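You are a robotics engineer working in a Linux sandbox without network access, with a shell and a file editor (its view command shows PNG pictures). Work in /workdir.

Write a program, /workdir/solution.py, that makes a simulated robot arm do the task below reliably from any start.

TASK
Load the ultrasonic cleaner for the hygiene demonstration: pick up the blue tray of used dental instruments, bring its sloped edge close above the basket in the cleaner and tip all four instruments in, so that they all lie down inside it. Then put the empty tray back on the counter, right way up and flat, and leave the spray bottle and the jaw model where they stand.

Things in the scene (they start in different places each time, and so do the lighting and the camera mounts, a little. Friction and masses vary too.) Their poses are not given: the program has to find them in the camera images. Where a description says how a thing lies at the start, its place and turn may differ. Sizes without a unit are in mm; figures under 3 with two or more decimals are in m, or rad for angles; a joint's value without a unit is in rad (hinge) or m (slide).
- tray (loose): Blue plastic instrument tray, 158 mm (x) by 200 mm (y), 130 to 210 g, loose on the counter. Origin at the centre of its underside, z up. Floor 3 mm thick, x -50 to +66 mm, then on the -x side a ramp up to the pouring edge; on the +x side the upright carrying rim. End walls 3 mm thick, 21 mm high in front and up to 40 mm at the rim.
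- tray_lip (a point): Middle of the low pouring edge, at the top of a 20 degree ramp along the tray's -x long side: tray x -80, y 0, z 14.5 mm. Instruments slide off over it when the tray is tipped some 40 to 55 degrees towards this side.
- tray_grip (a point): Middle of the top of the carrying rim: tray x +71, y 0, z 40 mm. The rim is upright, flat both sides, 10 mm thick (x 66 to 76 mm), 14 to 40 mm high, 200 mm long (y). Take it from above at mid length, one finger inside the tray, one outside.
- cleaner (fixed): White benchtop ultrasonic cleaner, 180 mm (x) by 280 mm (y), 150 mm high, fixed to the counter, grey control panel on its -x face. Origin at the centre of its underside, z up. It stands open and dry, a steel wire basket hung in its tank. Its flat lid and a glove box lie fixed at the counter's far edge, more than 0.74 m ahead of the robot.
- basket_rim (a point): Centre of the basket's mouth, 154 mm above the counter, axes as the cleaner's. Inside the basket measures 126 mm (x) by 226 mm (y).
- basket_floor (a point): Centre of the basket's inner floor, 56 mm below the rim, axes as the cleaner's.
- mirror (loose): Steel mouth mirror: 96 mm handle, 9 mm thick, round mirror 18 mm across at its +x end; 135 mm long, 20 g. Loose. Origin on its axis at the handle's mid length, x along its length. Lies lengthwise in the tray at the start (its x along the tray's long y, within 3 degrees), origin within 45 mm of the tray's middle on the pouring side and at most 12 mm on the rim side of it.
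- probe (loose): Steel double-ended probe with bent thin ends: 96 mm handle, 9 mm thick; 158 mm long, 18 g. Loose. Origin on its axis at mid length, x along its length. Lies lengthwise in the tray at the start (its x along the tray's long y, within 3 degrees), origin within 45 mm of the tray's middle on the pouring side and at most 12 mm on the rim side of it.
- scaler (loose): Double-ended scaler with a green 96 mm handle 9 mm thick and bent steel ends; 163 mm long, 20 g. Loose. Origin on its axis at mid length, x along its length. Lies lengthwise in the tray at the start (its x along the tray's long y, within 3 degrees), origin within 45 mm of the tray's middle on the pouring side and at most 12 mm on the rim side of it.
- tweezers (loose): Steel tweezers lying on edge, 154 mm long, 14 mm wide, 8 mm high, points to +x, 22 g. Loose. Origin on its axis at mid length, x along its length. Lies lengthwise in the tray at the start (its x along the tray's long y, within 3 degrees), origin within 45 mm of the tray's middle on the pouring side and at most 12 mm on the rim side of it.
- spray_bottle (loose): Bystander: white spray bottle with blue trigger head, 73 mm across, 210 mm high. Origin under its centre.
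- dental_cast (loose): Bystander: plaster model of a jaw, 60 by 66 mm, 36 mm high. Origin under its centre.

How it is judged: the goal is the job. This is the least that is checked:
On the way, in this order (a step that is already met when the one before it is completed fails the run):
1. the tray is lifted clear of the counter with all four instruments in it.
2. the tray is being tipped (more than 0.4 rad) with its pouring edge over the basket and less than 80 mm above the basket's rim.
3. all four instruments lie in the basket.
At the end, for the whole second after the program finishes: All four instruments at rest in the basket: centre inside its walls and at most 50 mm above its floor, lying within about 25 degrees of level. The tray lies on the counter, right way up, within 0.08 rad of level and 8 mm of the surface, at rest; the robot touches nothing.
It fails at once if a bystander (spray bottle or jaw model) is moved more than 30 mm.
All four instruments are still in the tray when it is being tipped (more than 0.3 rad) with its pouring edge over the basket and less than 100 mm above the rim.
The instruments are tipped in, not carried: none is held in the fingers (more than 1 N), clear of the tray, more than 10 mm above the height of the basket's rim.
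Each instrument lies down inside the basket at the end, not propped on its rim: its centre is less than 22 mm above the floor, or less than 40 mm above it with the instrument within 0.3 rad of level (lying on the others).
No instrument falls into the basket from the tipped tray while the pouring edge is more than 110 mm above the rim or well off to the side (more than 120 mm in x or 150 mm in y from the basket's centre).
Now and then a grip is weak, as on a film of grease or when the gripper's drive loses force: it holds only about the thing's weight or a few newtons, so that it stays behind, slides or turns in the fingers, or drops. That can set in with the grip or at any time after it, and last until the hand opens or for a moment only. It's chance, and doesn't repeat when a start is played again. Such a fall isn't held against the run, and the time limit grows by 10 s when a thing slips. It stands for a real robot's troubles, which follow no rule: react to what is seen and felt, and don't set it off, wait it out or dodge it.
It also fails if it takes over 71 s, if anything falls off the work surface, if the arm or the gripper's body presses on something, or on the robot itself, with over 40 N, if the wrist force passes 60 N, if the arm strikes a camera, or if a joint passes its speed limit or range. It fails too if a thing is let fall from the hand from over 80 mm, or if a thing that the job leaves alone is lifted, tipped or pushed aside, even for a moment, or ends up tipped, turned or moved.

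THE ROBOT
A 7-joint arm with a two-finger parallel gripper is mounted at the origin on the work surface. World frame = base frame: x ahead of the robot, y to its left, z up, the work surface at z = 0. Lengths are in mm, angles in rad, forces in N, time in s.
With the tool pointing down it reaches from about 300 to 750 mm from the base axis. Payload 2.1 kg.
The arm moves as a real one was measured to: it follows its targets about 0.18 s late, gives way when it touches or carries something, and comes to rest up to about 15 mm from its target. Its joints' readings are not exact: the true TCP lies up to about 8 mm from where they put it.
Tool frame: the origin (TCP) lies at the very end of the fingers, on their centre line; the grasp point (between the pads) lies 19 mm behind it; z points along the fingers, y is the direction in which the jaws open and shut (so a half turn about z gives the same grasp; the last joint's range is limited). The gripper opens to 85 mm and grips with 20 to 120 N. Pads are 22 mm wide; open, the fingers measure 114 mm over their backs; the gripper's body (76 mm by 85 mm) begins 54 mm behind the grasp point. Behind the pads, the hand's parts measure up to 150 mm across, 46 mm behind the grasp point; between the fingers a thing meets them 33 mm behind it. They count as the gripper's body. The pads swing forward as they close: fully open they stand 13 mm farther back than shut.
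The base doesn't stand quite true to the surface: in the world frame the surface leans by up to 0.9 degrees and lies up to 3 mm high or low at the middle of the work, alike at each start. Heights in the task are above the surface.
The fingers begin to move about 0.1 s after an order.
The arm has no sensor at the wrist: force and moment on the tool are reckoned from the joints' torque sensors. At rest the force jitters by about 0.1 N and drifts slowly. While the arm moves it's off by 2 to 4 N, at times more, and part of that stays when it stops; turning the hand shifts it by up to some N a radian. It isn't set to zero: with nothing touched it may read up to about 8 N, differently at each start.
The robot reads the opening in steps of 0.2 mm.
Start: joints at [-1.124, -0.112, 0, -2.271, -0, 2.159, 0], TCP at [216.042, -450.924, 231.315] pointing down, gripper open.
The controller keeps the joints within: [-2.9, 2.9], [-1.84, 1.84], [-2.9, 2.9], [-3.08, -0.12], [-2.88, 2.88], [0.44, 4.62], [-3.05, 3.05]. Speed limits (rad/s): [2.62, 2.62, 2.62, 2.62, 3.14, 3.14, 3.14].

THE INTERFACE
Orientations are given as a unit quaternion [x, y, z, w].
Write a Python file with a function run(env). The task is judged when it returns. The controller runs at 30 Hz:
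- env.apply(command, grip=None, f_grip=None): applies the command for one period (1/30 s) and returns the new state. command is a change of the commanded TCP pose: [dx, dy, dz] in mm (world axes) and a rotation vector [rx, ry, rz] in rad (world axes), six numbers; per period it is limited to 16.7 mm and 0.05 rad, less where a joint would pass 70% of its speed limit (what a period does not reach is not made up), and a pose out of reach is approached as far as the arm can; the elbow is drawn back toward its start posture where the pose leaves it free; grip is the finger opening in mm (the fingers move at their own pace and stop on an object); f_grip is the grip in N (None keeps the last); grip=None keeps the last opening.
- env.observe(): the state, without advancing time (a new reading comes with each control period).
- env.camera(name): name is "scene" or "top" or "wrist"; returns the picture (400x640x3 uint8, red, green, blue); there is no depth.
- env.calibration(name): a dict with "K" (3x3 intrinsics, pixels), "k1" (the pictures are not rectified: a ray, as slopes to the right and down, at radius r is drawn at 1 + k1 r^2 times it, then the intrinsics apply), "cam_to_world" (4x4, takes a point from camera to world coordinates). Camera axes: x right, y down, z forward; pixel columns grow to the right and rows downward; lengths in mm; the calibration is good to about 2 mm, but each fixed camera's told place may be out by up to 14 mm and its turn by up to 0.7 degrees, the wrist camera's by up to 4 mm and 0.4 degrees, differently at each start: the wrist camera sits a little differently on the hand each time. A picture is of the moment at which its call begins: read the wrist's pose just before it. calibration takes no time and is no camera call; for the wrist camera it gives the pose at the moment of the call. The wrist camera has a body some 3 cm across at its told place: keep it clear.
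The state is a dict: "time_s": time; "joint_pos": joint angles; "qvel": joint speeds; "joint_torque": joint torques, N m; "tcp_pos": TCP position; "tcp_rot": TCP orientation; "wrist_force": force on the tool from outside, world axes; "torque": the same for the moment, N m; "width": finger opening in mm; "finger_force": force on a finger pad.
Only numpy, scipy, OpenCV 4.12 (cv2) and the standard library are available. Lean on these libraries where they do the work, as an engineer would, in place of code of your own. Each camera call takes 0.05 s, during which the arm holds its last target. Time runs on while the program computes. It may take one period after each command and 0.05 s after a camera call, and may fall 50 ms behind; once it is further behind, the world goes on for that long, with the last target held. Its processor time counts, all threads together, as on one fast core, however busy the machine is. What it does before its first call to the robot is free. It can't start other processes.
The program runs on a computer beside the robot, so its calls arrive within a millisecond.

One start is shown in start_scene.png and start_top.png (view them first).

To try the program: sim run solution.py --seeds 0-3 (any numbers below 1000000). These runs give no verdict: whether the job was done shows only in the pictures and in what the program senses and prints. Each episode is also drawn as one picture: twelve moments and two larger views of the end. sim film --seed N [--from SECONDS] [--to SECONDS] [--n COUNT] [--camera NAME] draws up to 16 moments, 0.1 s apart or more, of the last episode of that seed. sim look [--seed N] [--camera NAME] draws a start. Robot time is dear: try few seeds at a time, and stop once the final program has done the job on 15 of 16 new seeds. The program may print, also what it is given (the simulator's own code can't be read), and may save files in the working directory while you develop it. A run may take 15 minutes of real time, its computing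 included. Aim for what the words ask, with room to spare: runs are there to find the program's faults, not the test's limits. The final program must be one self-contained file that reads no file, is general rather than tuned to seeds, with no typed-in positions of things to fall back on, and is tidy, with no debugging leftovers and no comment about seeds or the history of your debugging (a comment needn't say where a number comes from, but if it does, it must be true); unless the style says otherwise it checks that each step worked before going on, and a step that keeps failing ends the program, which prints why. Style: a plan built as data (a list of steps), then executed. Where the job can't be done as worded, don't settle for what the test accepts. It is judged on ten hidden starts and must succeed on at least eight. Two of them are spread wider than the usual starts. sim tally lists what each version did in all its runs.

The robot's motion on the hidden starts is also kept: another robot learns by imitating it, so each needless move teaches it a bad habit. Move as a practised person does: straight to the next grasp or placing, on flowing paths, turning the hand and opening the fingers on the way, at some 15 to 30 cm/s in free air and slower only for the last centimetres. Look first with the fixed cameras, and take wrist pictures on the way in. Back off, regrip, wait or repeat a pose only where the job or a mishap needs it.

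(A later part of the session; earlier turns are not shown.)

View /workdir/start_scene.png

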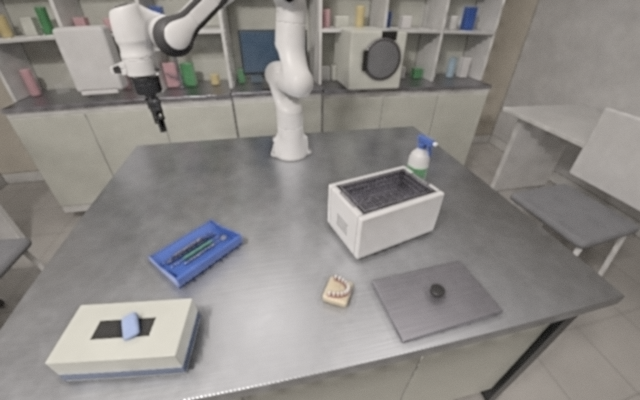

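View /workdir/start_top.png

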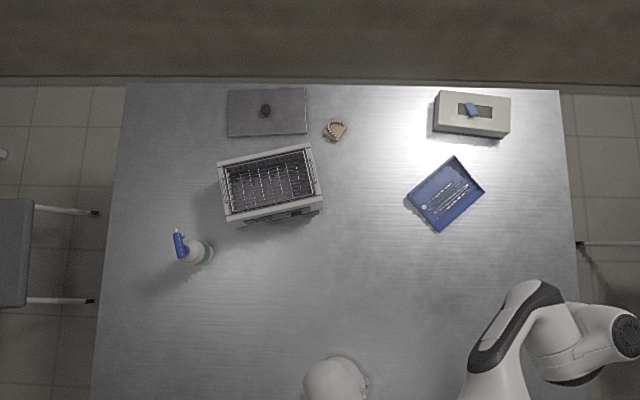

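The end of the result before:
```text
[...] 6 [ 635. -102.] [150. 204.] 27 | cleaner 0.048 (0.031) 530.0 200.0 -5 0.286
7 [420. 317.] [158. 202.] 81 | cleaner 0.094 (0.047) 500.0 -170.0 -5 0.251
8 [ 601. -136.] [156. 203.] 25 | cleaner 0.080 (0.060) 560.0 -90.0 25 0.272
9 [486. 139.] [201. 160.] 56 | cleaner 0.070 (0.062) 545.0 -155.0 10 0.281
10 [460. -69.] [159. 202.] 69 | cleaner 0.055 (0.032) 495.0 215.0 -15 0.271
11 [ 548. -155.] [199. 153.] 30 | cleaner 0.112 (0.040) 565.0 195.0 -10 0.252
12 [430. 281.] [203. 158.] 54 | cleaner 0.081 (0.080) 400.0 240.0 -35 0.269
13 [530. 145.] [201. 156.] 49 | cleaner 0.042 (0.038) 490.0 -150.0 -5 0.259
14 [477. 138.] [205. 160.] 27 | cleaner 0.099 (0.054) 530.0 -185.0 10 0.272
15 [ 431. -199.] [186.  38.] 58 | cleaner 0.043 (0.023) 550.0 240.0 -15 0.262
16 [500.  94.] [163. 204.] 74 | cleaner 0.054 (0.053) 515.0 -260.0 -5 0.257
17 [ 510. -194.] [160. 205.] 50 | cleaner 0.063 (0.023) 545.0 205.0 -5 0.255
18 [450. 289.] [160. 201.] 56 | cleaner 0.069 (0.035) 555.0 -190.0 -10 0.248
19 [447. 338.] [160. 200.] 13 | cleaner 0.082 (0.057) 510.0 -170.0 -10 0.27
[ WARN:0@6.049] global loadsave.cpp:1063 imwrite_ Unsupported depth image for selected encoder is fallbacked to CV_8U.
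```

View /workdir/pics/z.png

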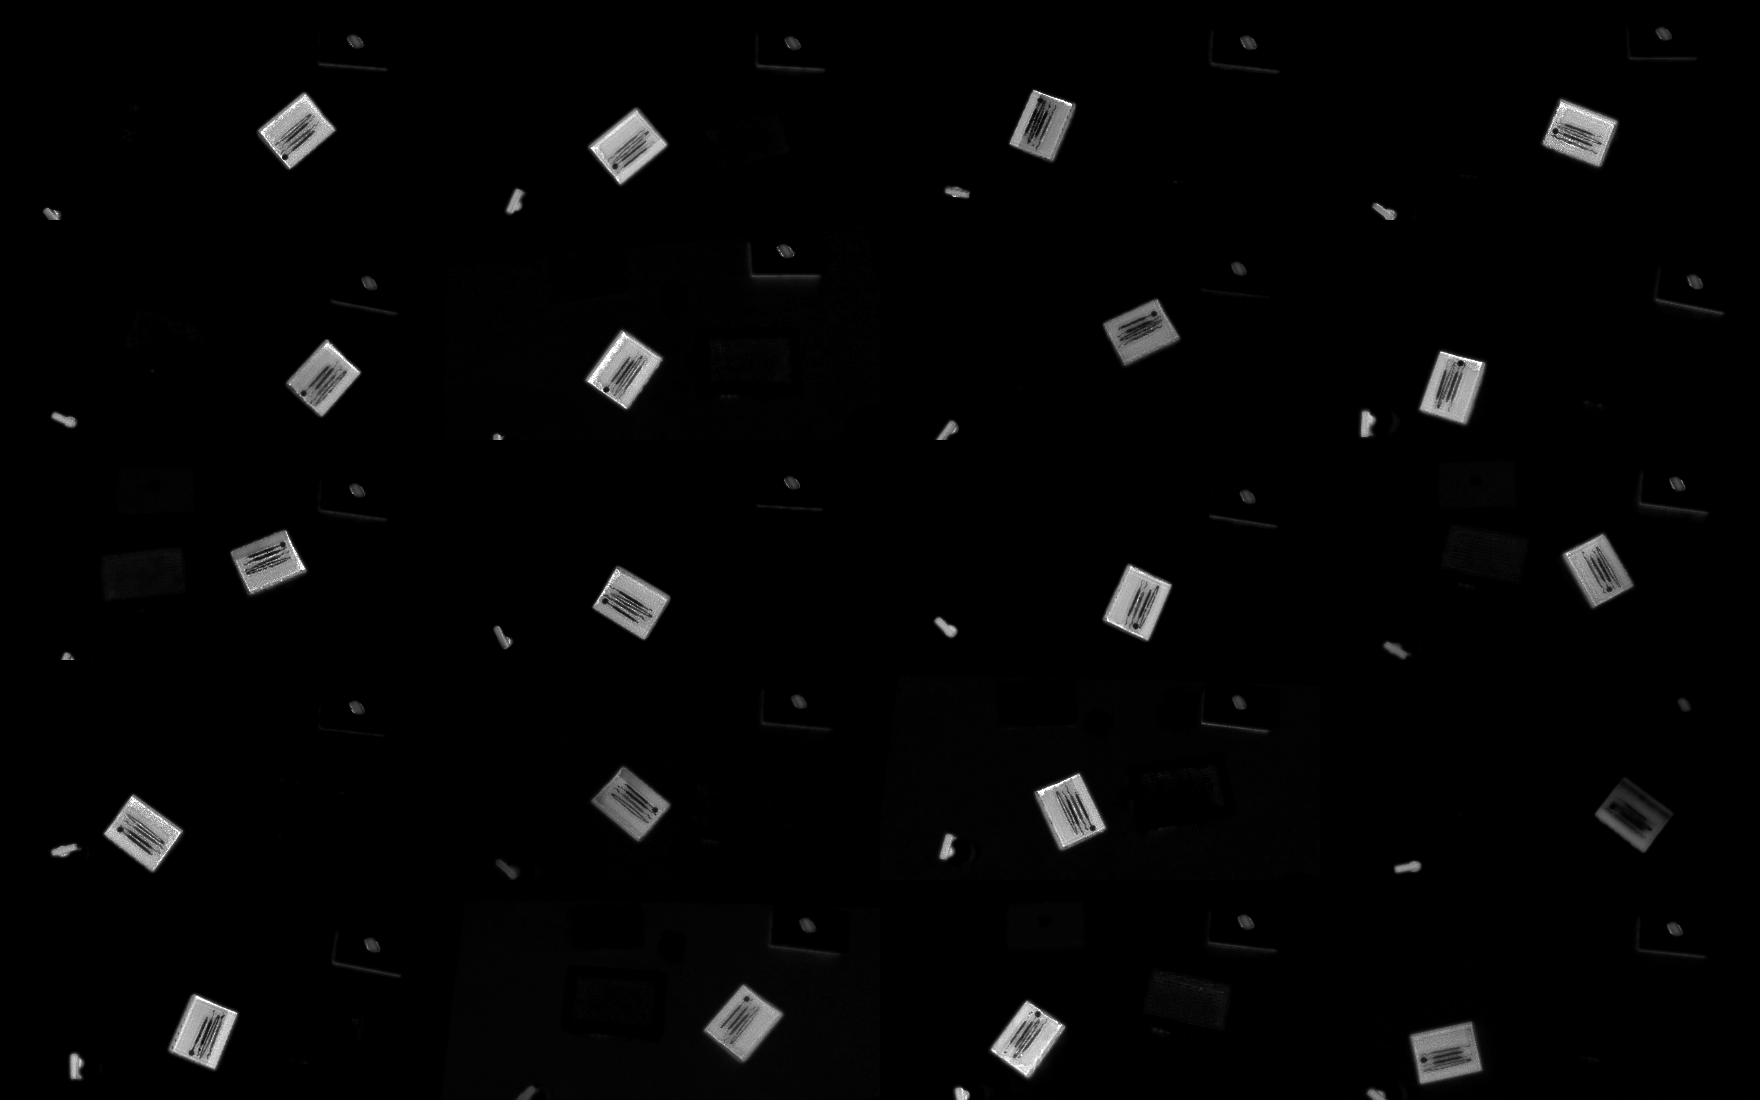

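```bash
cd /workdir; cat > dev/e1.py <<'E'
import numpy as np, cv2, pickle
from scipy.spatial.transform import Rotation as R
def run(env):
    s=env.observe(); p=s['tcp_pos'].copy(); r=R.from_quat(s['tcp_rot']); log=[]; pics=[]
    def go(P,yaw,T,hold=20,grip=None,tilt=0):
        nonlocal p,r
        Rg=R.from_euler('z',yaw,degrees=True)*R.from_euler('x',180+tilt,degrees=True)
        p0,r0=p.copy(),r; w=(Rg*r0.inv()).as_rotvec(); n=int(T*30)
        for i in range(1,n+hold+1):
            u=min(i/n,1);u=u**3*(10-15*u+6*u*u)
            pn=p0+(np.array(P)-p0)*u; rn=R.from_rotvec(w*u)*r0
            s=env.apply(np.r_[pn-p,(rn*r.inv()).as_rotvec()],grip); p,r=pn,rn
            log.append((p,r.as_quat(),s))
        s=env.observe();cal=env.calibration('wrist');pics.append((s,cal,env.camera('wrist')))
        print(np.round(s['tcp_pos']-p,1),np.round((R.from_quat(s['tcp_rot'])*r.inv()).as_rotvec(),3),np.round(s['wrist_force'],1),np.round(s['joint_pos'],2))
    go([610,-170,200],-52,2.2,grip=45)
    go([610,-170,90],-52,1)
    go([520,-250,90],38-180+0,2)
    go([560,0,260],-90,2)
    go([580,195,260],-105,2)
    go([650,175,320],-105,2.5,tilt=60)
    pickle.dump((log,pics),open('/workdir/data/e1.pkl','wb'))
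    cv2.imwrite('/workdir/pics/z.png',np.vstack([np.hstack([cv2.resize(x[2][:,:,::-1],None,fx=1.5,fy=1.5) for x in pics[i:i+2]]) for i in (0,2,4)]))
E
sim run dev/e1.py --seeds 0
```

View /workdir/pics/z.png

```text
seed 0: ran (17.39 s, 0.09 s of it while the program computed)
  peaks (forces smoothed over 0.04 s; joint_speed as a share of its limit): {'wrist_N': 1.18, 'joint_speed': 0.68}
  printed:
    [-5.4  1.5  0.4] [-0.003 -0.01   0.009] [-0.2  4.7 -7. ] [-0.49  0.29  0.24 -1.85 -0.08  2.14  0.68]
    [-1.1 -0.6 -1. ] [-0.002  0.011  0.009] [-0.1  4.9 -4.8] [-0.38  0.46  0.12 -1.88 -0.08  2.33  0.68]
    [ 2.6 -1.6 -2.1] [-0.     0.014  0.017] [ 7.1 -1.1 -6.2] [-0.3   0.34 -0.15 -2.09  0.06  2.41  1.97]
    [-1.7  3.7 -4. ] [ 0.012 -0.008 -0.028] [ 4.5  0.5 -6. ] [-0.11  0.03  0.11 -2.04  0.01  2.08  1.6 ]
    [-6.2 -0.7 -0.7] [ 0.018 -0.005  0.011] [ 5.7  1.8 -6.2] [ 0.2   0.17  0.13 -1.86 -0.01  2.03  2.15]
    [-7.5  3.   2.9] [0.048 0.185 0.023] [ 4.9  1.3 -2.3] [-0.89 -0.09  1.2  -2.21 -1.05  2.74  3.03]
seed 0 drawn, picture: /workdir/pics/film_21_0.png
1 run
```

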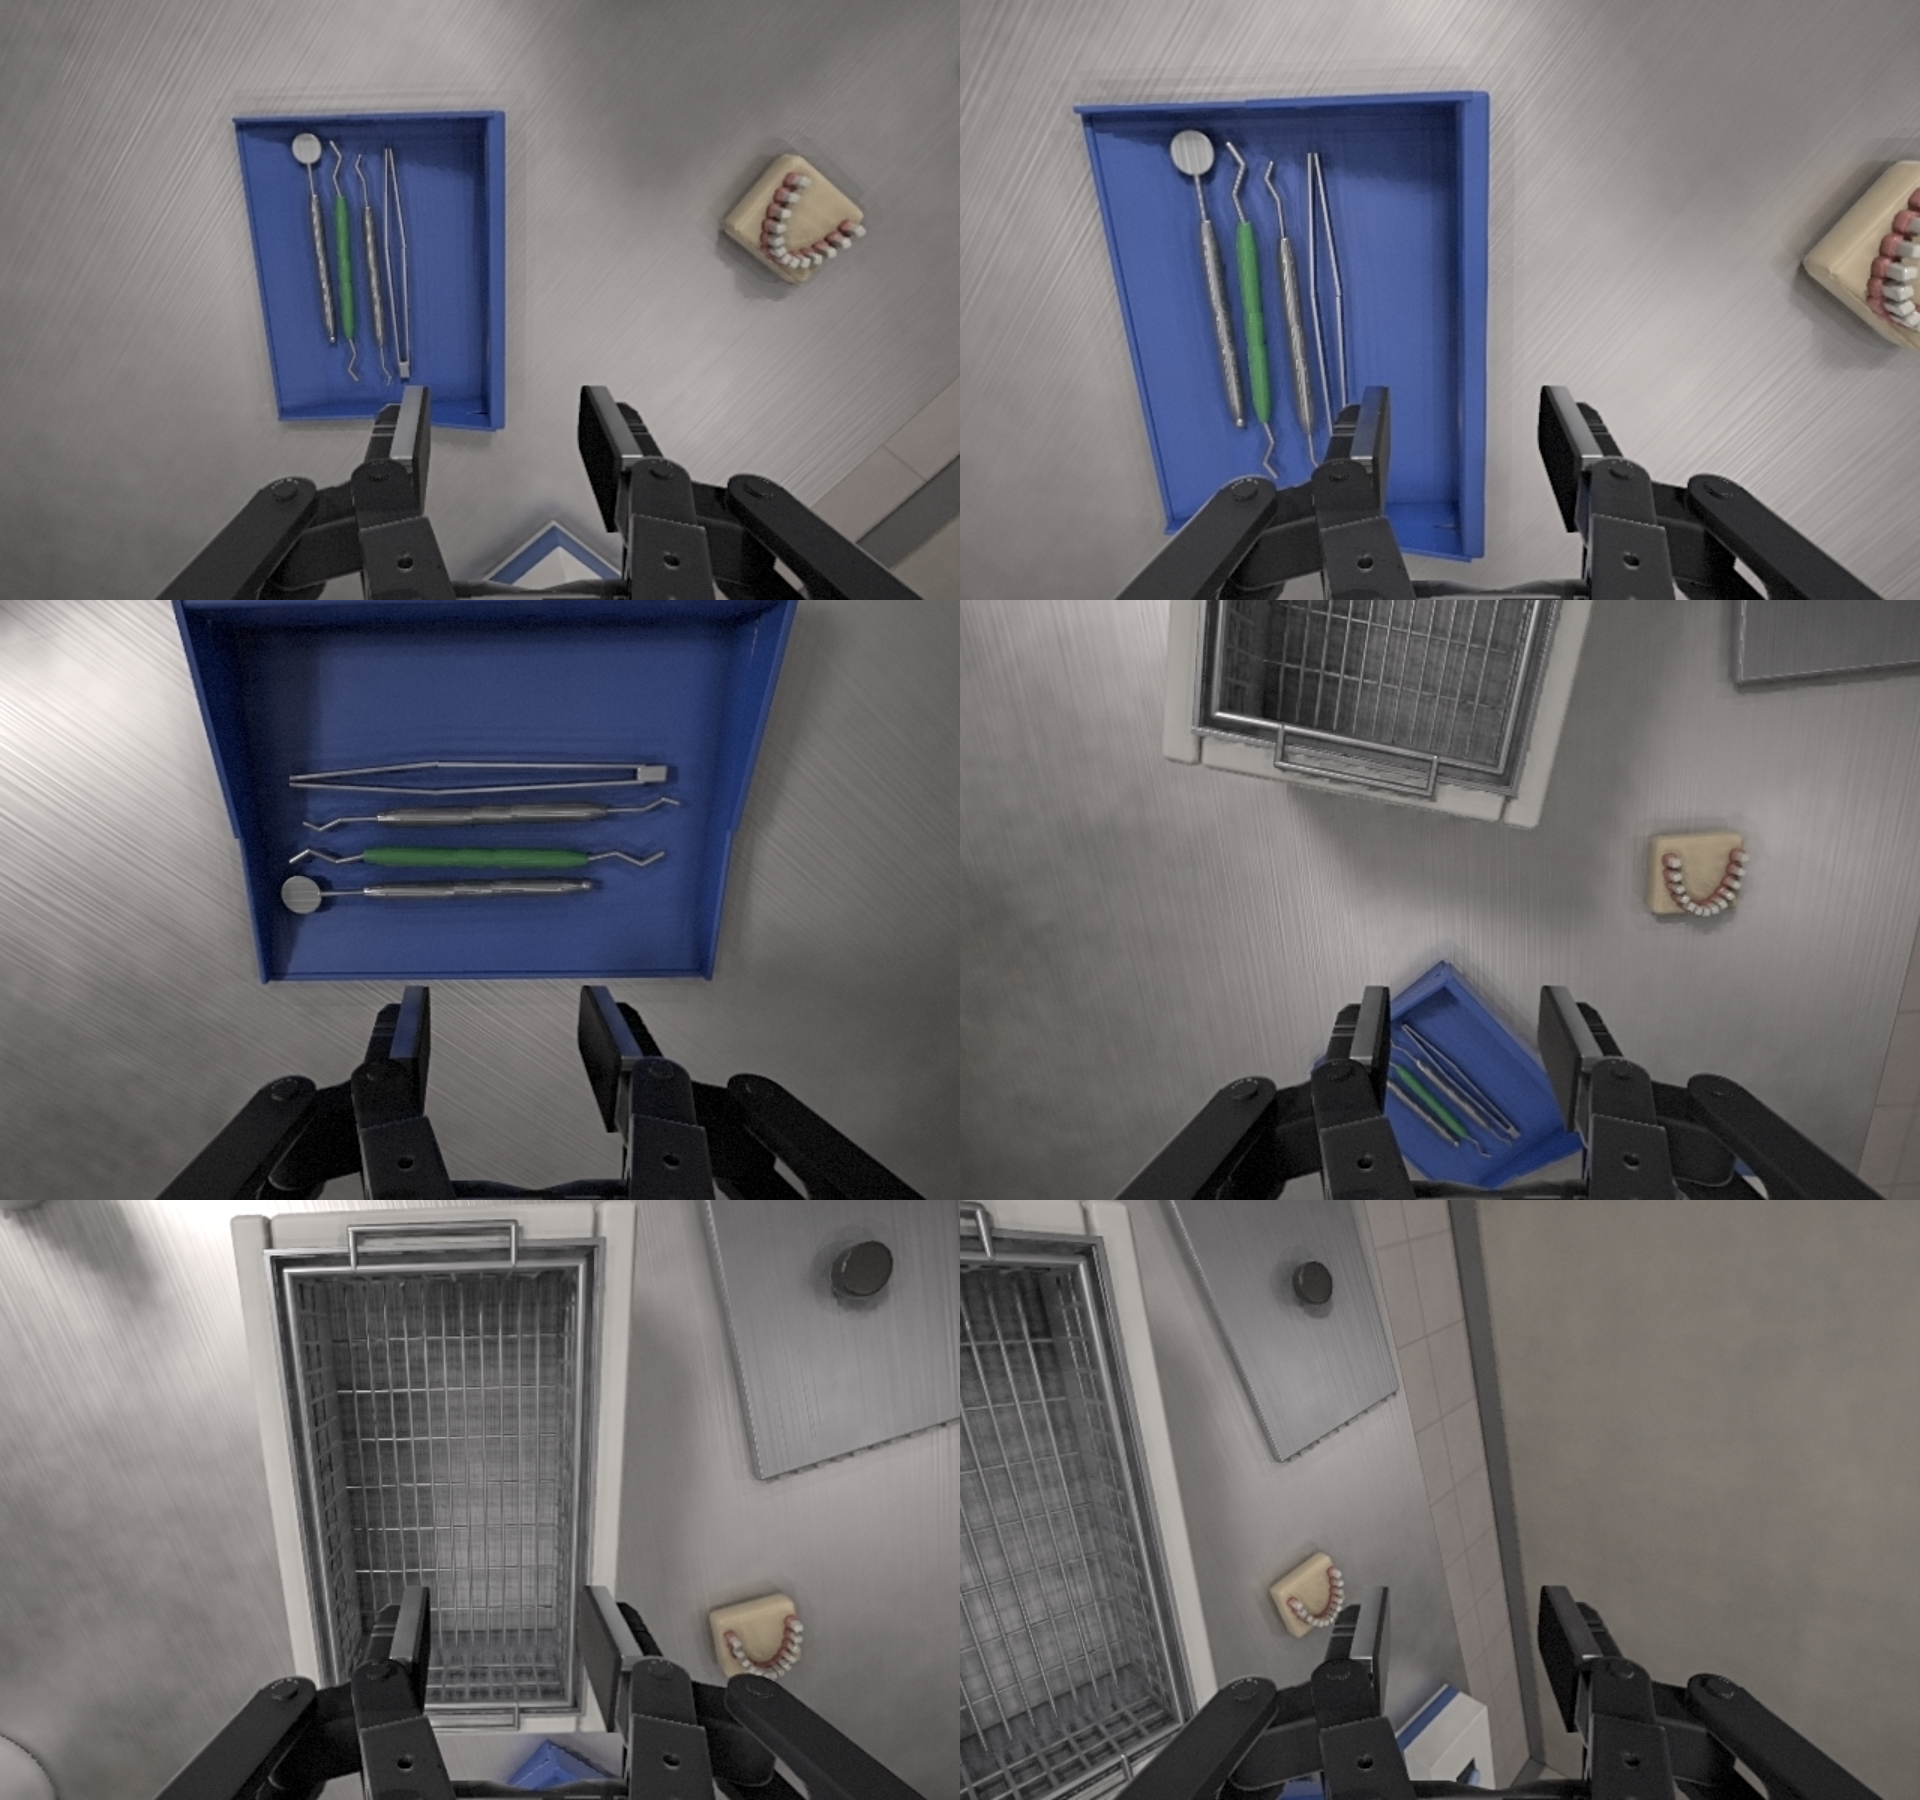

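```bash
cd /workdir; cat > dev/k.py <<'E'
import numpy as np,pickle
from scipy.spatial.transform import Rotation as R
np.set_printoptions(precision=3,suppress=True,linewidth=170)
DH=[(0,333,0),(0,0,-1),(0,316,1),(82.5,0,1),(-82.5,384,-1),(0,0,1),(88,0,1)]
def fk(q,tool=np.eye(4)):
    T=np.eye(4);ax=[];o=[]
    for (a,d,s),t in zip(DH,q):
        c=1-abs(s);ct,st=np.cos(t),np.sin(t)
        T=T@np.array([[ct,-st,0,a],[st*c,ct*c,-s,-s*d],[st*s,ct*s,c,c*d],[0,0,0,1]]);ax.append(T[:3,2]);o.append(T[:3,3])
    T=T@tool;ax=np.array(ax)
    return T,np.vstack([np.cross(ax,T[:3,3]-np.array(o)).T/1000,ax.T])
if __name__=='__main__':
    log,pics=pickle.load(open('data/e1.pkl','rb'))
    for i in (0,200,400):
        s=log[i][2];T=np.eye(4);T[:3,:3]=R.from_quat(s['tcp_rot']).as_matrix();T[:3,3]=s['tcp_pos']
        print(np.linalg.inv(fk(s['joint_pos'])[0])@T)
    for i in range(0,len(log),5):
        p,q,s=log[i];pd=log[max(i-5,0)][0]*.6+.4*log[max(i-6,0)][0]
        print(i,round(s['time_s'],2),p.round(0),(s['tcp_pos']-pd).round(1),s['joint_pos'].round(2),s['wrist_force'].round(1),s['torque'].round(2),s['width'])
E
python3 dev/k.py
```

View /workdir/pics/film_21_0.png

```text
[[  1.   -0.    0.    0. ]
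 [  0.    1.   -0.   -0. ]
 [ -0.    0.    1.  280.4]
 [  0.    0.    0.    1. ]]
[[  1.   -0.   -0.   -0. ]
 [  0.    1.    0.    0. ]
 [  0.   -0.    1.  280.4]
 [  0.    0.    0.    1. ]]
[[  1.   -0.   -0.   -0. ]
 [  0.    1.    0.    0. ]
 [  0.   -0.    1.  280.4]
 [  0.    0.    0.    1. ]]
0 0.03 [ 216. -451.  232.] [-0. -0.  0.] [-1.12 -0.11  0.   -2.27  0.    2.16  0.  ] [ 2.7  3.1 -5. ] [ 0.47 -0.21  0.13] 85.432
5 0.2 [ 219. -449.  232.] [-0. -0.  0.] [-1.12 -0.11  0.   -2.27  0.    2.16  0.  ] [ 2.4  3.  -4.9] [ 0.47 -0.19  0.12] 73.12400000000001
10 0.37 [ 230. -441.  231.] [-0.5 -0.7  0.2] [-1.12 -0.11  0.   -2.27  0.    2.16  0.  ] [ 1.   1.8 -4.9] [0.27 0.01 0.08] 49.051
15 0.53 [ 254. -424.  229.] [-0.7 -3.1  1. ] [-1.11 -0.11  0.02 -2.27  0.    2.16  0.01] [-0.   1.6 -6. ] [0.24 0.21 0.1 ] 45.069
20 0.7 [ 290. -398.  226.] [ 0.5 -4.3  1.1] [-1.09 -0.11  0.05 -2.27 -0.    2.16  0.05] [-0.6  2.1 -6.1] [0.34 0.31 0.14] 45.069
25 0.87 [ 337. -365.  222.] [ 1.8 -3.1  1.3] [-1.04 -0.11  0.09 -2.28  0.    2.16  0.11] [ 0.5  1.2 -5. ] [0.2  0.08 0.08] 45.069
30 1.03 [ 391. -327.  218.] [1.7 0.1 4. ] [-0.98 -0.11  0.15 -2.28  0.    2.17  0.2 ] [ 0.9  2.6 -4.7] [0.41 0.06 0.13] 45.069
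35 1.2 [ 446. -287.  213.] [-2.9  5.6  4.3] [-0.91 -0.1   0.21 -2.28  0.    2.18  0.3 ] [ 1.1  3.6 -6.1] [0.53 0.06 0.13] 45.069
40 1.37 [ 499. -249.  209.] [-7.1 10.4  4.3] [-0.83 -0.05  0.27 -2.24  0.    2.19  0.4 ] [-0.5  3.7 -6.3] [0.48 0.35 0.15] 45.069
45 1.53 [ 544. -217.  205.] [-8.9 12.2  5.3] [-0.76  0.02  0.3  -2.16 -0.01  2.19  0.49] [-1.3  3.  -5. ] [0.39 0.48 0.16] 45.069
50 1.7 [ 578. -193.  203.] [-9.1 10.6  4.8] [-0.69  0.11  0.32 -2.07 -0.04  2.19  0.57] [-0.9  3.1 -5.8] [0.39 0.5  0.17] 45.069
55 1.87 [ 599. -178.  201.] [-9.3  9.3  2.8] [-0.63  0.19  0.32 -1.98 -0.06  2.18  0.63] [ 0.3  4.1 -6.3] [0.53 0.32 0.19] 45.069
60 2.03 [ 608. -171.  200.] [-8.4  9.1  1.3] [-0.58  0.25  0.32 -1.91 -0.08  2.16  0.67] [ 0.4  4.9 -6.9] [0.62 0.33 0.2 ] 45.069
65 2.2 [ 610. -170.  200.] [-7.   7.9  0.5] [-0.55  0.28  0.31 -1.87 -0.08  2.15  0.68] [-0.4  4.8 -7.1] [0.61 0.44 0.23] 45.069
70 2.37 [ 610. -170.  200.] [-5.8  5.2  0.3] [-0.54  0.29  0.29 -1.85 -0.08  2.14  0.68] [-1.3  4.6 -7.5] [0.6  0.59 0.25] 45.069
75 2.53 [ 610. -170.  200.] [-5.6  3.   0.8] [-0.52  0.29  0.27 -1.85 -0.08  2.14  0.68] [-0.8  4.9 -7.2] [0.68 0.47 0.25] 45.069
80 2.7 [ 610. -170.  200.] [-5.4  2.1  0.7] [-0.51  0.29  0.25 -1.85 -0.08  2.14  0.68] [-0.1  5.  -7.4] [0.7  0.37 0.23] 45.069
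85 2.87 [ 610. -170.  200.] [-5.4  1.5  0.4] [-0.49  0.29  0.24 -1.85 -0.08  2.14  0.68] [-0.2  4.7 -7. ] [0.66 0.37 0.22] 45.069
90 3.08 [ 610. -170.  196.] [-5.5  0.8  0.1] [-0.48  0.29  0.22 -1.85 -0.08  2.14  0.68] [ 1.1  5.2 -7. ] [0.75 0.15 0.22] 45.069
95 3.25 [ 610. -170.  177.] [-6.1  0.3  1.1] [-0.46  0.29  0.21 -1.85 -0.08  2.14  0.68] [ 1.4  4.1 -4.9] [0.6  0.02 0.15] 45.069
100 3.42 [ 610. -170.  145.] [-5.3  0.2  6.1] [-0.45  0.31  0.2  -1.85 -0.08  2.15  0.68] [-0.5  3.6 -3.8] [0.52 0.31 0.16] 45.069
105 3.58 [ 610. -170.  113.] [-2.6  0.2  7.4] [-0.44  0.36  0.18 -1.86 -0.08  2.21  0.68] [ 0.   4.3 -4.2] [0.65 0.2  0.19] 45.069
110 3.75 [ 610. -170.   94.] [-2.   0.9  3.7] [-0.42  0.42  0.16 -1.88 -0.08  2.28  0.68] [ 0.1  4.4 -6.9] [0.63 0.26 0.18] 45.069
115 3.92 [ 610. -170.   90.] [-1.8  1.2  0.1] [-0.41  0.45  0.15 -1.88 -0.08  2.32  0.68] [ 0.2  3.8 -5.5] [0.56 0.13 0.15] 45.069
120 4.08 [ 610. -170.   90.] [-1.4  0.8 -0.6] [-0.4   0.46  0.14 -1.88 -0.08  2.33  0.68] [-0.6  4.8 -3.9] [0.73 0.26 0.22] 45.069
125 4.25 [ 610. -170.   90.] [-0.9  0.5 -0.6] [-0.39  0.46  0.13 -1.88 -0.08  2.33  0.68] [-0.1  5.  -4.2] [0.76 0.19 0.22] 45.069
130 4.42 [ 610. -170.   90.] [-1.   0.  -0.8] [-0.39  0.46  0.12 -1.88 -0.08  2.33  0.68] [-0.4  5.1 -5.2] [0.76 0.28 0.22] 45.069
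135 4.58 [ 610. -170.   90.] [-1.1 -0.6 -1. ] [-0.38  0.46  0.12 -1.88 -0.08  2.33  0.68] [-0.1  4.9 -4.8] [0.74 0.21 0.21] 45.069
140 4.8 [ 610. -170.   90.] [-1.2 -1.1 -1.2] [-0.37  0.46  0.11 -1.88 -0.08  2.33  0.68] [-0.4  5.  -5. ] [0.77 0.27 0.21] 45.069
145 4.97 [ 607. -173.   90.] [-1.  -1.4 -1.4] [-0.37  0.46  0.1  -1.88 -0.07  2.33  0.68] [-0.5  5.2 -5.5] [0.78 0.31 0.22] 45.069
150 5.13 [ 601. -178.   90.] [ 0.5 -2.3 -1.6] [-0.36  0.46  0.09 -1.88 -0.06  2.33  0.71] [ 0.3  4.8 -5.6] [0.73 0.14 0.18] 45.069
155 5.3 [ 591. -187.   90.] [ 3.1 -3.6 -2. ] [-0.35  0.46  0.06 -1.89 -0.05  2.34  0.79] [ 2.8  5.3 -6. ] [ 0.8  -0.21  0.19] 45.069
160 5.47 [ 579. -198.   90.] [ 4.3 -4.6 -2.6] [-0.34  0.45  0.03 -1.91 -0.03  2.35  0.91] [ 3.1  4.7 -5.3] [ 0.76 -0.31  0.19] 45.069
165 5.63 [ 565. -210.   90.] [ 4.5 -5.5 -2.9] [-0.32  0.43 -0.01 -1.94 -0.    2.36  1.08] [ 3.9  4.7 -6.3] [ 0.79 -0.44  0.22] 45.069
170 5.8 [ 551. -222.   90.] [ 4.3 -6.3 -2.8] [-0.31  0.41 -0.05 -1.97  0.02  2.37  1.27] [ 5.1  4.1 -6.5] [ 0.78 -0.65  0.25] 45.069
175 5.97 [ 539. -233.   90.] [ 3.8 -6.7 -2.6] [-0.3   0.39 -0.09 -2.01  0.04  2.38  1.46] [ 6.9  1.1 -5.4] [ 0.31 -1.03  0.23] 45.069
180 6.13 [ 529. -242.   90.] [ 3.2 -6.6 -2.5] [-0.3   0.37 -0.12 -2.04  0.05  2.39  1.64] [ 6.8  0.6 -7.3] [ 0.3  -1.03  0.25] 45.069
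185 6.3 [ 523. -247.   90.] [ 2.6 -6.1 -2.3] [-0.29  0.35 -0.14 -2.06  0.06  2.4   1.79] [ 7.7  0.5 -6.4] [ 0.3  -1.26  0.32] 45.069
190 6.47 [ 520. -250.   90.] [ 2.2 -5.1 -2.1] [-0.29  0.34 -0.15 -2.08  0.06  2.41  1.89] [ 7.4 -0.8 -5.3] [ 0.05 -1.26  0.31] 45.069
195 6.63 [ 520. -250.   90.] [ 2.4 -3.3 -2. ] [-0.29  0.34 -0.16 -2.09  0.06  2.41  1.94] [ 7.6 -1.2 -5.5] [-0.04 -1.28  0.31] 45.069
200 6.8 [ 520. -250.   90.] [ 2.3 -2.5 -1.9] [-0.29  0.34 -0.16 -2.09  0.06  2.41  1.96] [ 7.2 -0.9 -6. ] [ 0.06 -1.2   0.31] 45.069
205 6.97 [ 520. -250.   90.] [ 2.2 -2.4 -2. ] [-0.29  0.34 -0.16 -2.09  0.06  2.41  1.97] [ 7.1 -0.8 -5.9] [ 0.07 -1.19  0.29] 45.069
210 7.13 [ 520. -250.   90.] [ 2.3 -2.1 -2.1] [-0.3   0.34 -0.15 -2.09  0.06  2.41  1.97] [ 6.8 -0.6 -5.8] [ 0.07 -1.14  0.29] 45.069
215 7.3 [ 520. -250.   90.] [ 2.6 -1.6 -2.1] [-0.3   0.34 -0.15 -2.09  0.06  2.41  1.97] [ 7.1 -1.1 -6.2] [-0.   -1.19  0.28] 45.069
220 7.52 [ 520. -249.   91.] [ 2.8 -1.3 -2.1] [-0.31  0.34 -0.14 -2.09  0.06  2.41  1.97] [ 7.3 -1.4 -6.2] [-0.04 -1.21  0.29] 45.069
225 7.68 [ 521. -241.   96.] [ 3.5 -0.5 -2.2] [-0.32  0.33 -0.13 -2.09  0.06  2.41  1.97] [ 7.2 -1.7 -6.6] [-0.08 -1.19  0.28] 45.069
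230 7.85 [ 524. -224.  108.] [ 6.   0.3 -3.1] [-0.32  0.32 -0.11 -2.1   0.06  2.41  1.97] [ 7.5 -2.9 -6.6] [-0.28 -1.23  0.27] 45.069
235 8.02 [ 528. -198.  126.] [ 9.3  0.4 -4.3] [-0.32  0.3  -0.09 -2.11  0.05  2.41  1.97] [ 6.9 -3.4 -6.4] [-0.36 -1.1   0.23] 45.069
240 8.18 [ 534. -163.  149.] [10.9  0.8 -4.2] [-0.31  0.25 -0.05 -2.12  0.03  2.37  1.94] [ 6.6 -3.5 -6.8] [-0.39 -1.03  0.19] 45.069
245 8.35 [ 540. -125.  175.] [12.   2.8 -2.5] [-0.29  0.2  -0.01 -2.12  0.02  2.33  1.89] [ 6.4 -3.5 -6.6] [-0.37 -0.97  0.14] 45.069
250 8.52 [546. -87. 201.] [10.9  5.7 -1.2] [-0.25  0.14  0.03 -2.12  0.01  2.27  1.83] [ 6.6 -1.8 -6.1] [-0.2  -0.94  0.13] 45.069
255 8.68 [552. -52. 224.] [ 5.7  7.9 -2. ] [-0.22  0.09  0.07 -2.12  0.01  2.22  1.77] [ 5.4 -0.2 -7. ] [ 0.08 -0.69  0.13] 45.069
260 8.85 [556. -26. 242.] [ 1.1  8.2 -2.7] [-0.18  0.05  0.1  -2.11  0.01  2.17  1.71] [ 5.   1.4 -5.8] [ 0.27 -0.65  0.14] 45.069
265 9.02 [559.  -9. 254.] [-0.9  7.1 -2.7] [-0.16  0.03  0.11 -2.08  0.01  2.12  1.66] [ 3.   0.2 -6.3] [ 0.06 -0.22  0.03] 45.069
270 9.18 [560.  -1. 259.] [-1.5  5.4 -3.3] [-0.14  0.03  0.12 -2.06  0.01  2.1   1.63] [ 4.5  1.5 -5.1] [ 0.24 -0.56  0.11] 45.069
275 9.35 [560.   0. 260.] [-1.5  4.  -3.9] [-0.12  0.03  0.12 -2.04  0.01  2.08  1.61] [ 5.4  1.8 -5.4] [ 0.31 -0.67  0.12] 45.069
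280 9.52 [560.   0. 260.] [-1.6  3.6 -4. ] [-0.12  0.03  0.12 -2.04  0.01  2.08  1.6 ] [ 4.8  1.1 -6.5] [ 0.23 -0.55  0.1 ] 45.069
285 9.68 [560.   0. 260.] [-1.7  3.7 -4. ] [-0.12  0.03  0.12 -2.04  0.01  2.08  1.6 ] [ 4.6  0.8 -6.2] [ 0.16 -0.53  0.09] 45.069
290 9.85 [560.   0. 260.] [-1.7  3.7 -4. ] [-0.12  0.03  0.12 -2.04  0.01  2.08  1.6 ] [ 4.8  0.7 -6.2] [ 0.14 -0.55  0.08] 45.069
295 10.02 [560.   0. 260.] [-1.7  3.7 -4. ] [-0.11  0.03  0.11 -2.04  0.01  2.08  1.6 ] [ 4.5  0.5 -6. ] [ 0.11 -0.52  0.07] 45.069
300 10.23 [560.   1. 260.] [-1.8  3.7 -4.1] [-0.1   0.03  0.11 -2.04  0.01  2.08  1.6 ] [ 4.7  0.6 -6. ] [ 0.13 -0.56  0.09] 45.069
305 10.4 [561.   7. 260.] [-1.8  3.7 -4.1] [-0.1   0.03  0.1  -2.04  0.01  2.08  1.6 ] [ 4.7  0.7 -5.7] [ 0.15 -0.58  0.1 ] 45.069
310 10.57 [562.  20. 260.] [-2.3  2.9 -3.9] [-0.09  0.03  0.1  -2.04  0.01  2.08  1.6 ] [ 4.5  0.6 -5.4] [ 0.16 -0.56  0.1 ] 45.069
315 10.73 [564.  41. 260.] [-3.3  1.4 -3. ] [-0.07  0.03  0.1  -2.04  0.01  2.08  1.62] [ 4.4  0.5 -4.8] [ 0.15 -0.55  0.1 ] 45.069
320 10.9 [567.  68. 260.] [-5.1  0.5 -1.2] [-0.04  0.03  0.11 -2.03  0.01  2.07  1.67] [ 4.6  1.1 -5.6] [ 0.26 -0.55  0.13] 45.069
325 11.07 [570.  98. 260.] [-6.7  1.2  0.2] [-0.    0.04  0.12 -2.02  0.01  2.07  1.75] [ 4.1  0.4 -6.2] [ 0.12 -0.43  0.08] 45.069
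330 11.23 [573. 127. 260.] [-7.8  2.3  0.3] [ 0.03  0.06  0.13 -2.    0.01  2.07  1.84] [ 3.8  0.4 -6.5] [ 0.08 -0.4   0.07] 45.069
335 11.4 [576. 154. 260.] [-8.6  2.4 -0.1] [ 0.07  0.08  0.15 -1.97  0.01  2.06  1.93] [ 4.6  0.9 -5.8] [ 0.18 -0.56  0.11] 45.069
340 11.57 [578. 175. 260.] [-8.9  1.7 -0.4] [ 0.11  0.11  0.15 -1.93  0.    2.05  2.02] [ 5.4  1.4 -6.5] [ 0.27 -0.69  0.14] 45.069
345 11.73 [579. 188. 260.] [-8.8  0.9 -0.6] [ 0.14  0.13  0.16 -1.9  -0.    2.05  2.08] [ 6.4  0.1 -5.5] [ 0.03 -0.9   0.1 ] 45.069
350 11.9 [580. 194. 260.] [-8.3  0.4 -0.8] [ 0.16  0.15  0.16 -1.88 -0.01  2.04  2.12] [ 7.3  0.3 -6.4] [ 0.07 -1.02  0.14] 45.069
355 12.07 [580. 195. 260.] [-7.7  0.7 -1. ] [ 0.17  0.16  0.16 -1.86 -0.01  2.03  2.15] [ 6.6 -0.2 -7. ] [ 0.04 -0.88  0.11] 45.069
360 12.23 [580. 195. 260.] [-7.   0.8 -0.9] [ 0.18  0.17  0.15 -1.86 -0.01  2.03  2.15] [ 6.1  0.3 -6.5] [ 0.1  -0.83  0.12] 45.069
365 12.4 [580. 195. 260.] [-6.5 -0.2 -0.7] [ 0.19  0.17  0.14 -1.86 -0.01  2.03  2.15] [ 5.2  1.2 -6.2] [ 0.28 -0.68  0.16] 45.069
370 12.57 [580. 195. 260.] [-6.3 -0.6 -0.6] [ 0.19  0.17  0.14 -1.86 -0.01  2.03  2.15] [ 5.7  1.6 -6.3] [ 0.35 -0.77  0.18] 45.069
375 12.73 [580. 195. 260.] [-6.2 -0.7 -0.7] [ 0.2   0.17  0.13 -1.86 -0.01  2.03  2.15] [ 5.7  1.8 -6.2] [ 0.37 -0.78  0.18] 45.069
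380 12.95 [580. 195. 260.] [-6.1 -0.8 -0.7] [ 0.21  0.17  0.12 -1.86 -0.01  2.03  2.15] [ 5.9  1.7 -6.1] [ 0.36 -0.82  0.19] 45.069
385 13.12 [581. 195. 261.] [-6.3 -0.8 -0.9] [ 0.21  0.17  0.11 -1.86 -0.01  2.03  2.15] [ 6.1  1.7 -6. ] [ 0.37 -0.86  0.2 ] 45.069
390 13.28 [584. 194. 263.] [-6.5 -0.5 -1.6] [ 0.22  0.17  0.11 -1.86 -0.01  2.03  2.15] [ 5.3  0.4 -6.5] [ 0.18 -0.69  0.13] 45.069
395 13.45 [589. 193. 267.] [-1.1  1.1 -1.2] [ 0.23  0.17  0.1  -1.86 -0.03  2.06  2.17] [ 2.5  2.3 -5.7] [ 0.49 -0.13  0.17] 45.069
400 13.62 [595. 191. 273.] [ 5.7  3.  -1.1] [ 0.25  0.16  0.1  -1.87 -0.08  2.12  2.2 ] [ 4.5  0.7 -6.2] [ 0.27 -0.27  0.15] 45.069
405 13.78 [602. 189. 279.] [ 9.2  3.6 -1.3] [ 0.26  0.13  0.09 -1.92 -0.15  2.21  2.25] [ 5.7  1.9 -6.1] [ 0.53 -0.24  0.3 ] 45.069
410 13.95 [611. 186. 286.] [10.7  3.1 -0.5] [ 0.28  0.09  0.08 -1.99 -0.26  2.32  2.33] [ 2.2  2.5 -5. ] [0.64 0.45 0.29] 45.069
415 14.12 [619. 184. 294.] [11.1  1.6  0.1] [ 0.29  0.05  0.07 -2.06 -0.41  2.43  2.45] [ 4.   2.4 -4.7] [0.68 0.48 0.43] 45.069
420 14.28 [628. 181. 301.] [10.6  0.1  0.1] [ 0.3   0.03  0.07 -2.12 -0.61  2.53  2.62] [ 3.7  1.8 -4.4] [0.61 0.74 0.4 ] 45.069
425 14.45 [635. 179. 307.] [ 8.9 -0.1 -1. ] [ 0.3   0.01  0.06 -2.16 -0.85  2.6   2.83] [ 4.1  0.9 -4.3] [0.55 0.92 0.34] 45.069
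430 14.62 [641. 177. 313.] [ 4.2  2.3 -4.2] [ 0.22  0.    0.14 -2.18 -1.03  2.63  2.98] [ 3.4  0.6 -5.4] [0.54 1.22 0.26] 45.069
435 14.78 [646. 176. 317.] [-0.6  4.2 -3.2] [-0.02 -0.    0.37 -2.19 -1.05  2.65  3.01] [ 4.8  1.7 -5.2] [0.65 1.22 0.49] 45.069
440 14.95 [649. 175. 319.] [-3.2  6.   2.9] [-0.31 -0.02  0.65 -2.19 -1.05  2.67  3.01] [ 5.2  0.5 -4.5] [0.53 1.13 0.43] 45.069
445 15.12 [650. 175. 320.] [-5.3 12.3  9. ] [-0.6  -0.05  0.94 -2.19 -1.05  2.7   3.02] [ 3.3  1.7 -2.8] [0.49 1.11 0.36] 45.069
450 15.28 [650. 175. 320.] [-5.5  7.9 10. ] [-0.8  -0.08  1.12 -2.2  -1.05  2.73  3.03] [ 4.3  1.4 -2.1] [0.43 0.95 0.43] 45.069
455 15.45 [650. 175. 320.] [-6.8  3.8  5.5] [-0.87 -0.09  1.18 -2.21 -1.05  2.74  3.03] [ 4.3  1.6 -2.5] [0.47 0.97 0.47] 45.069
460 15.62 [650. 175. 320.] [-7.4  2.9  3.3] [-0.89 -0.09  1.2  -2.21 -1.05  2.74  3.03] [ 4.8  0.9 -2.1] [0.4  0.89 0.38] 45.069
465 15.78 [650. 175. 320.] [-7.4  2.9  3. ] [-0.89 -0.09  1.2  -2.21 -1.05  2.74  3.03] [ 5.1  1.2 -2.3] [0.43 0.91 0.43] 45.069
470 15.95 [650. 175. 320.] [-7.5  3.   2.9] [-0.89 -0.09  1.2  -2.21 -1.05  2.74  3.03] [ 4.9  1.3 -2.3] [0.44 0.91 0.45] 45.069
```

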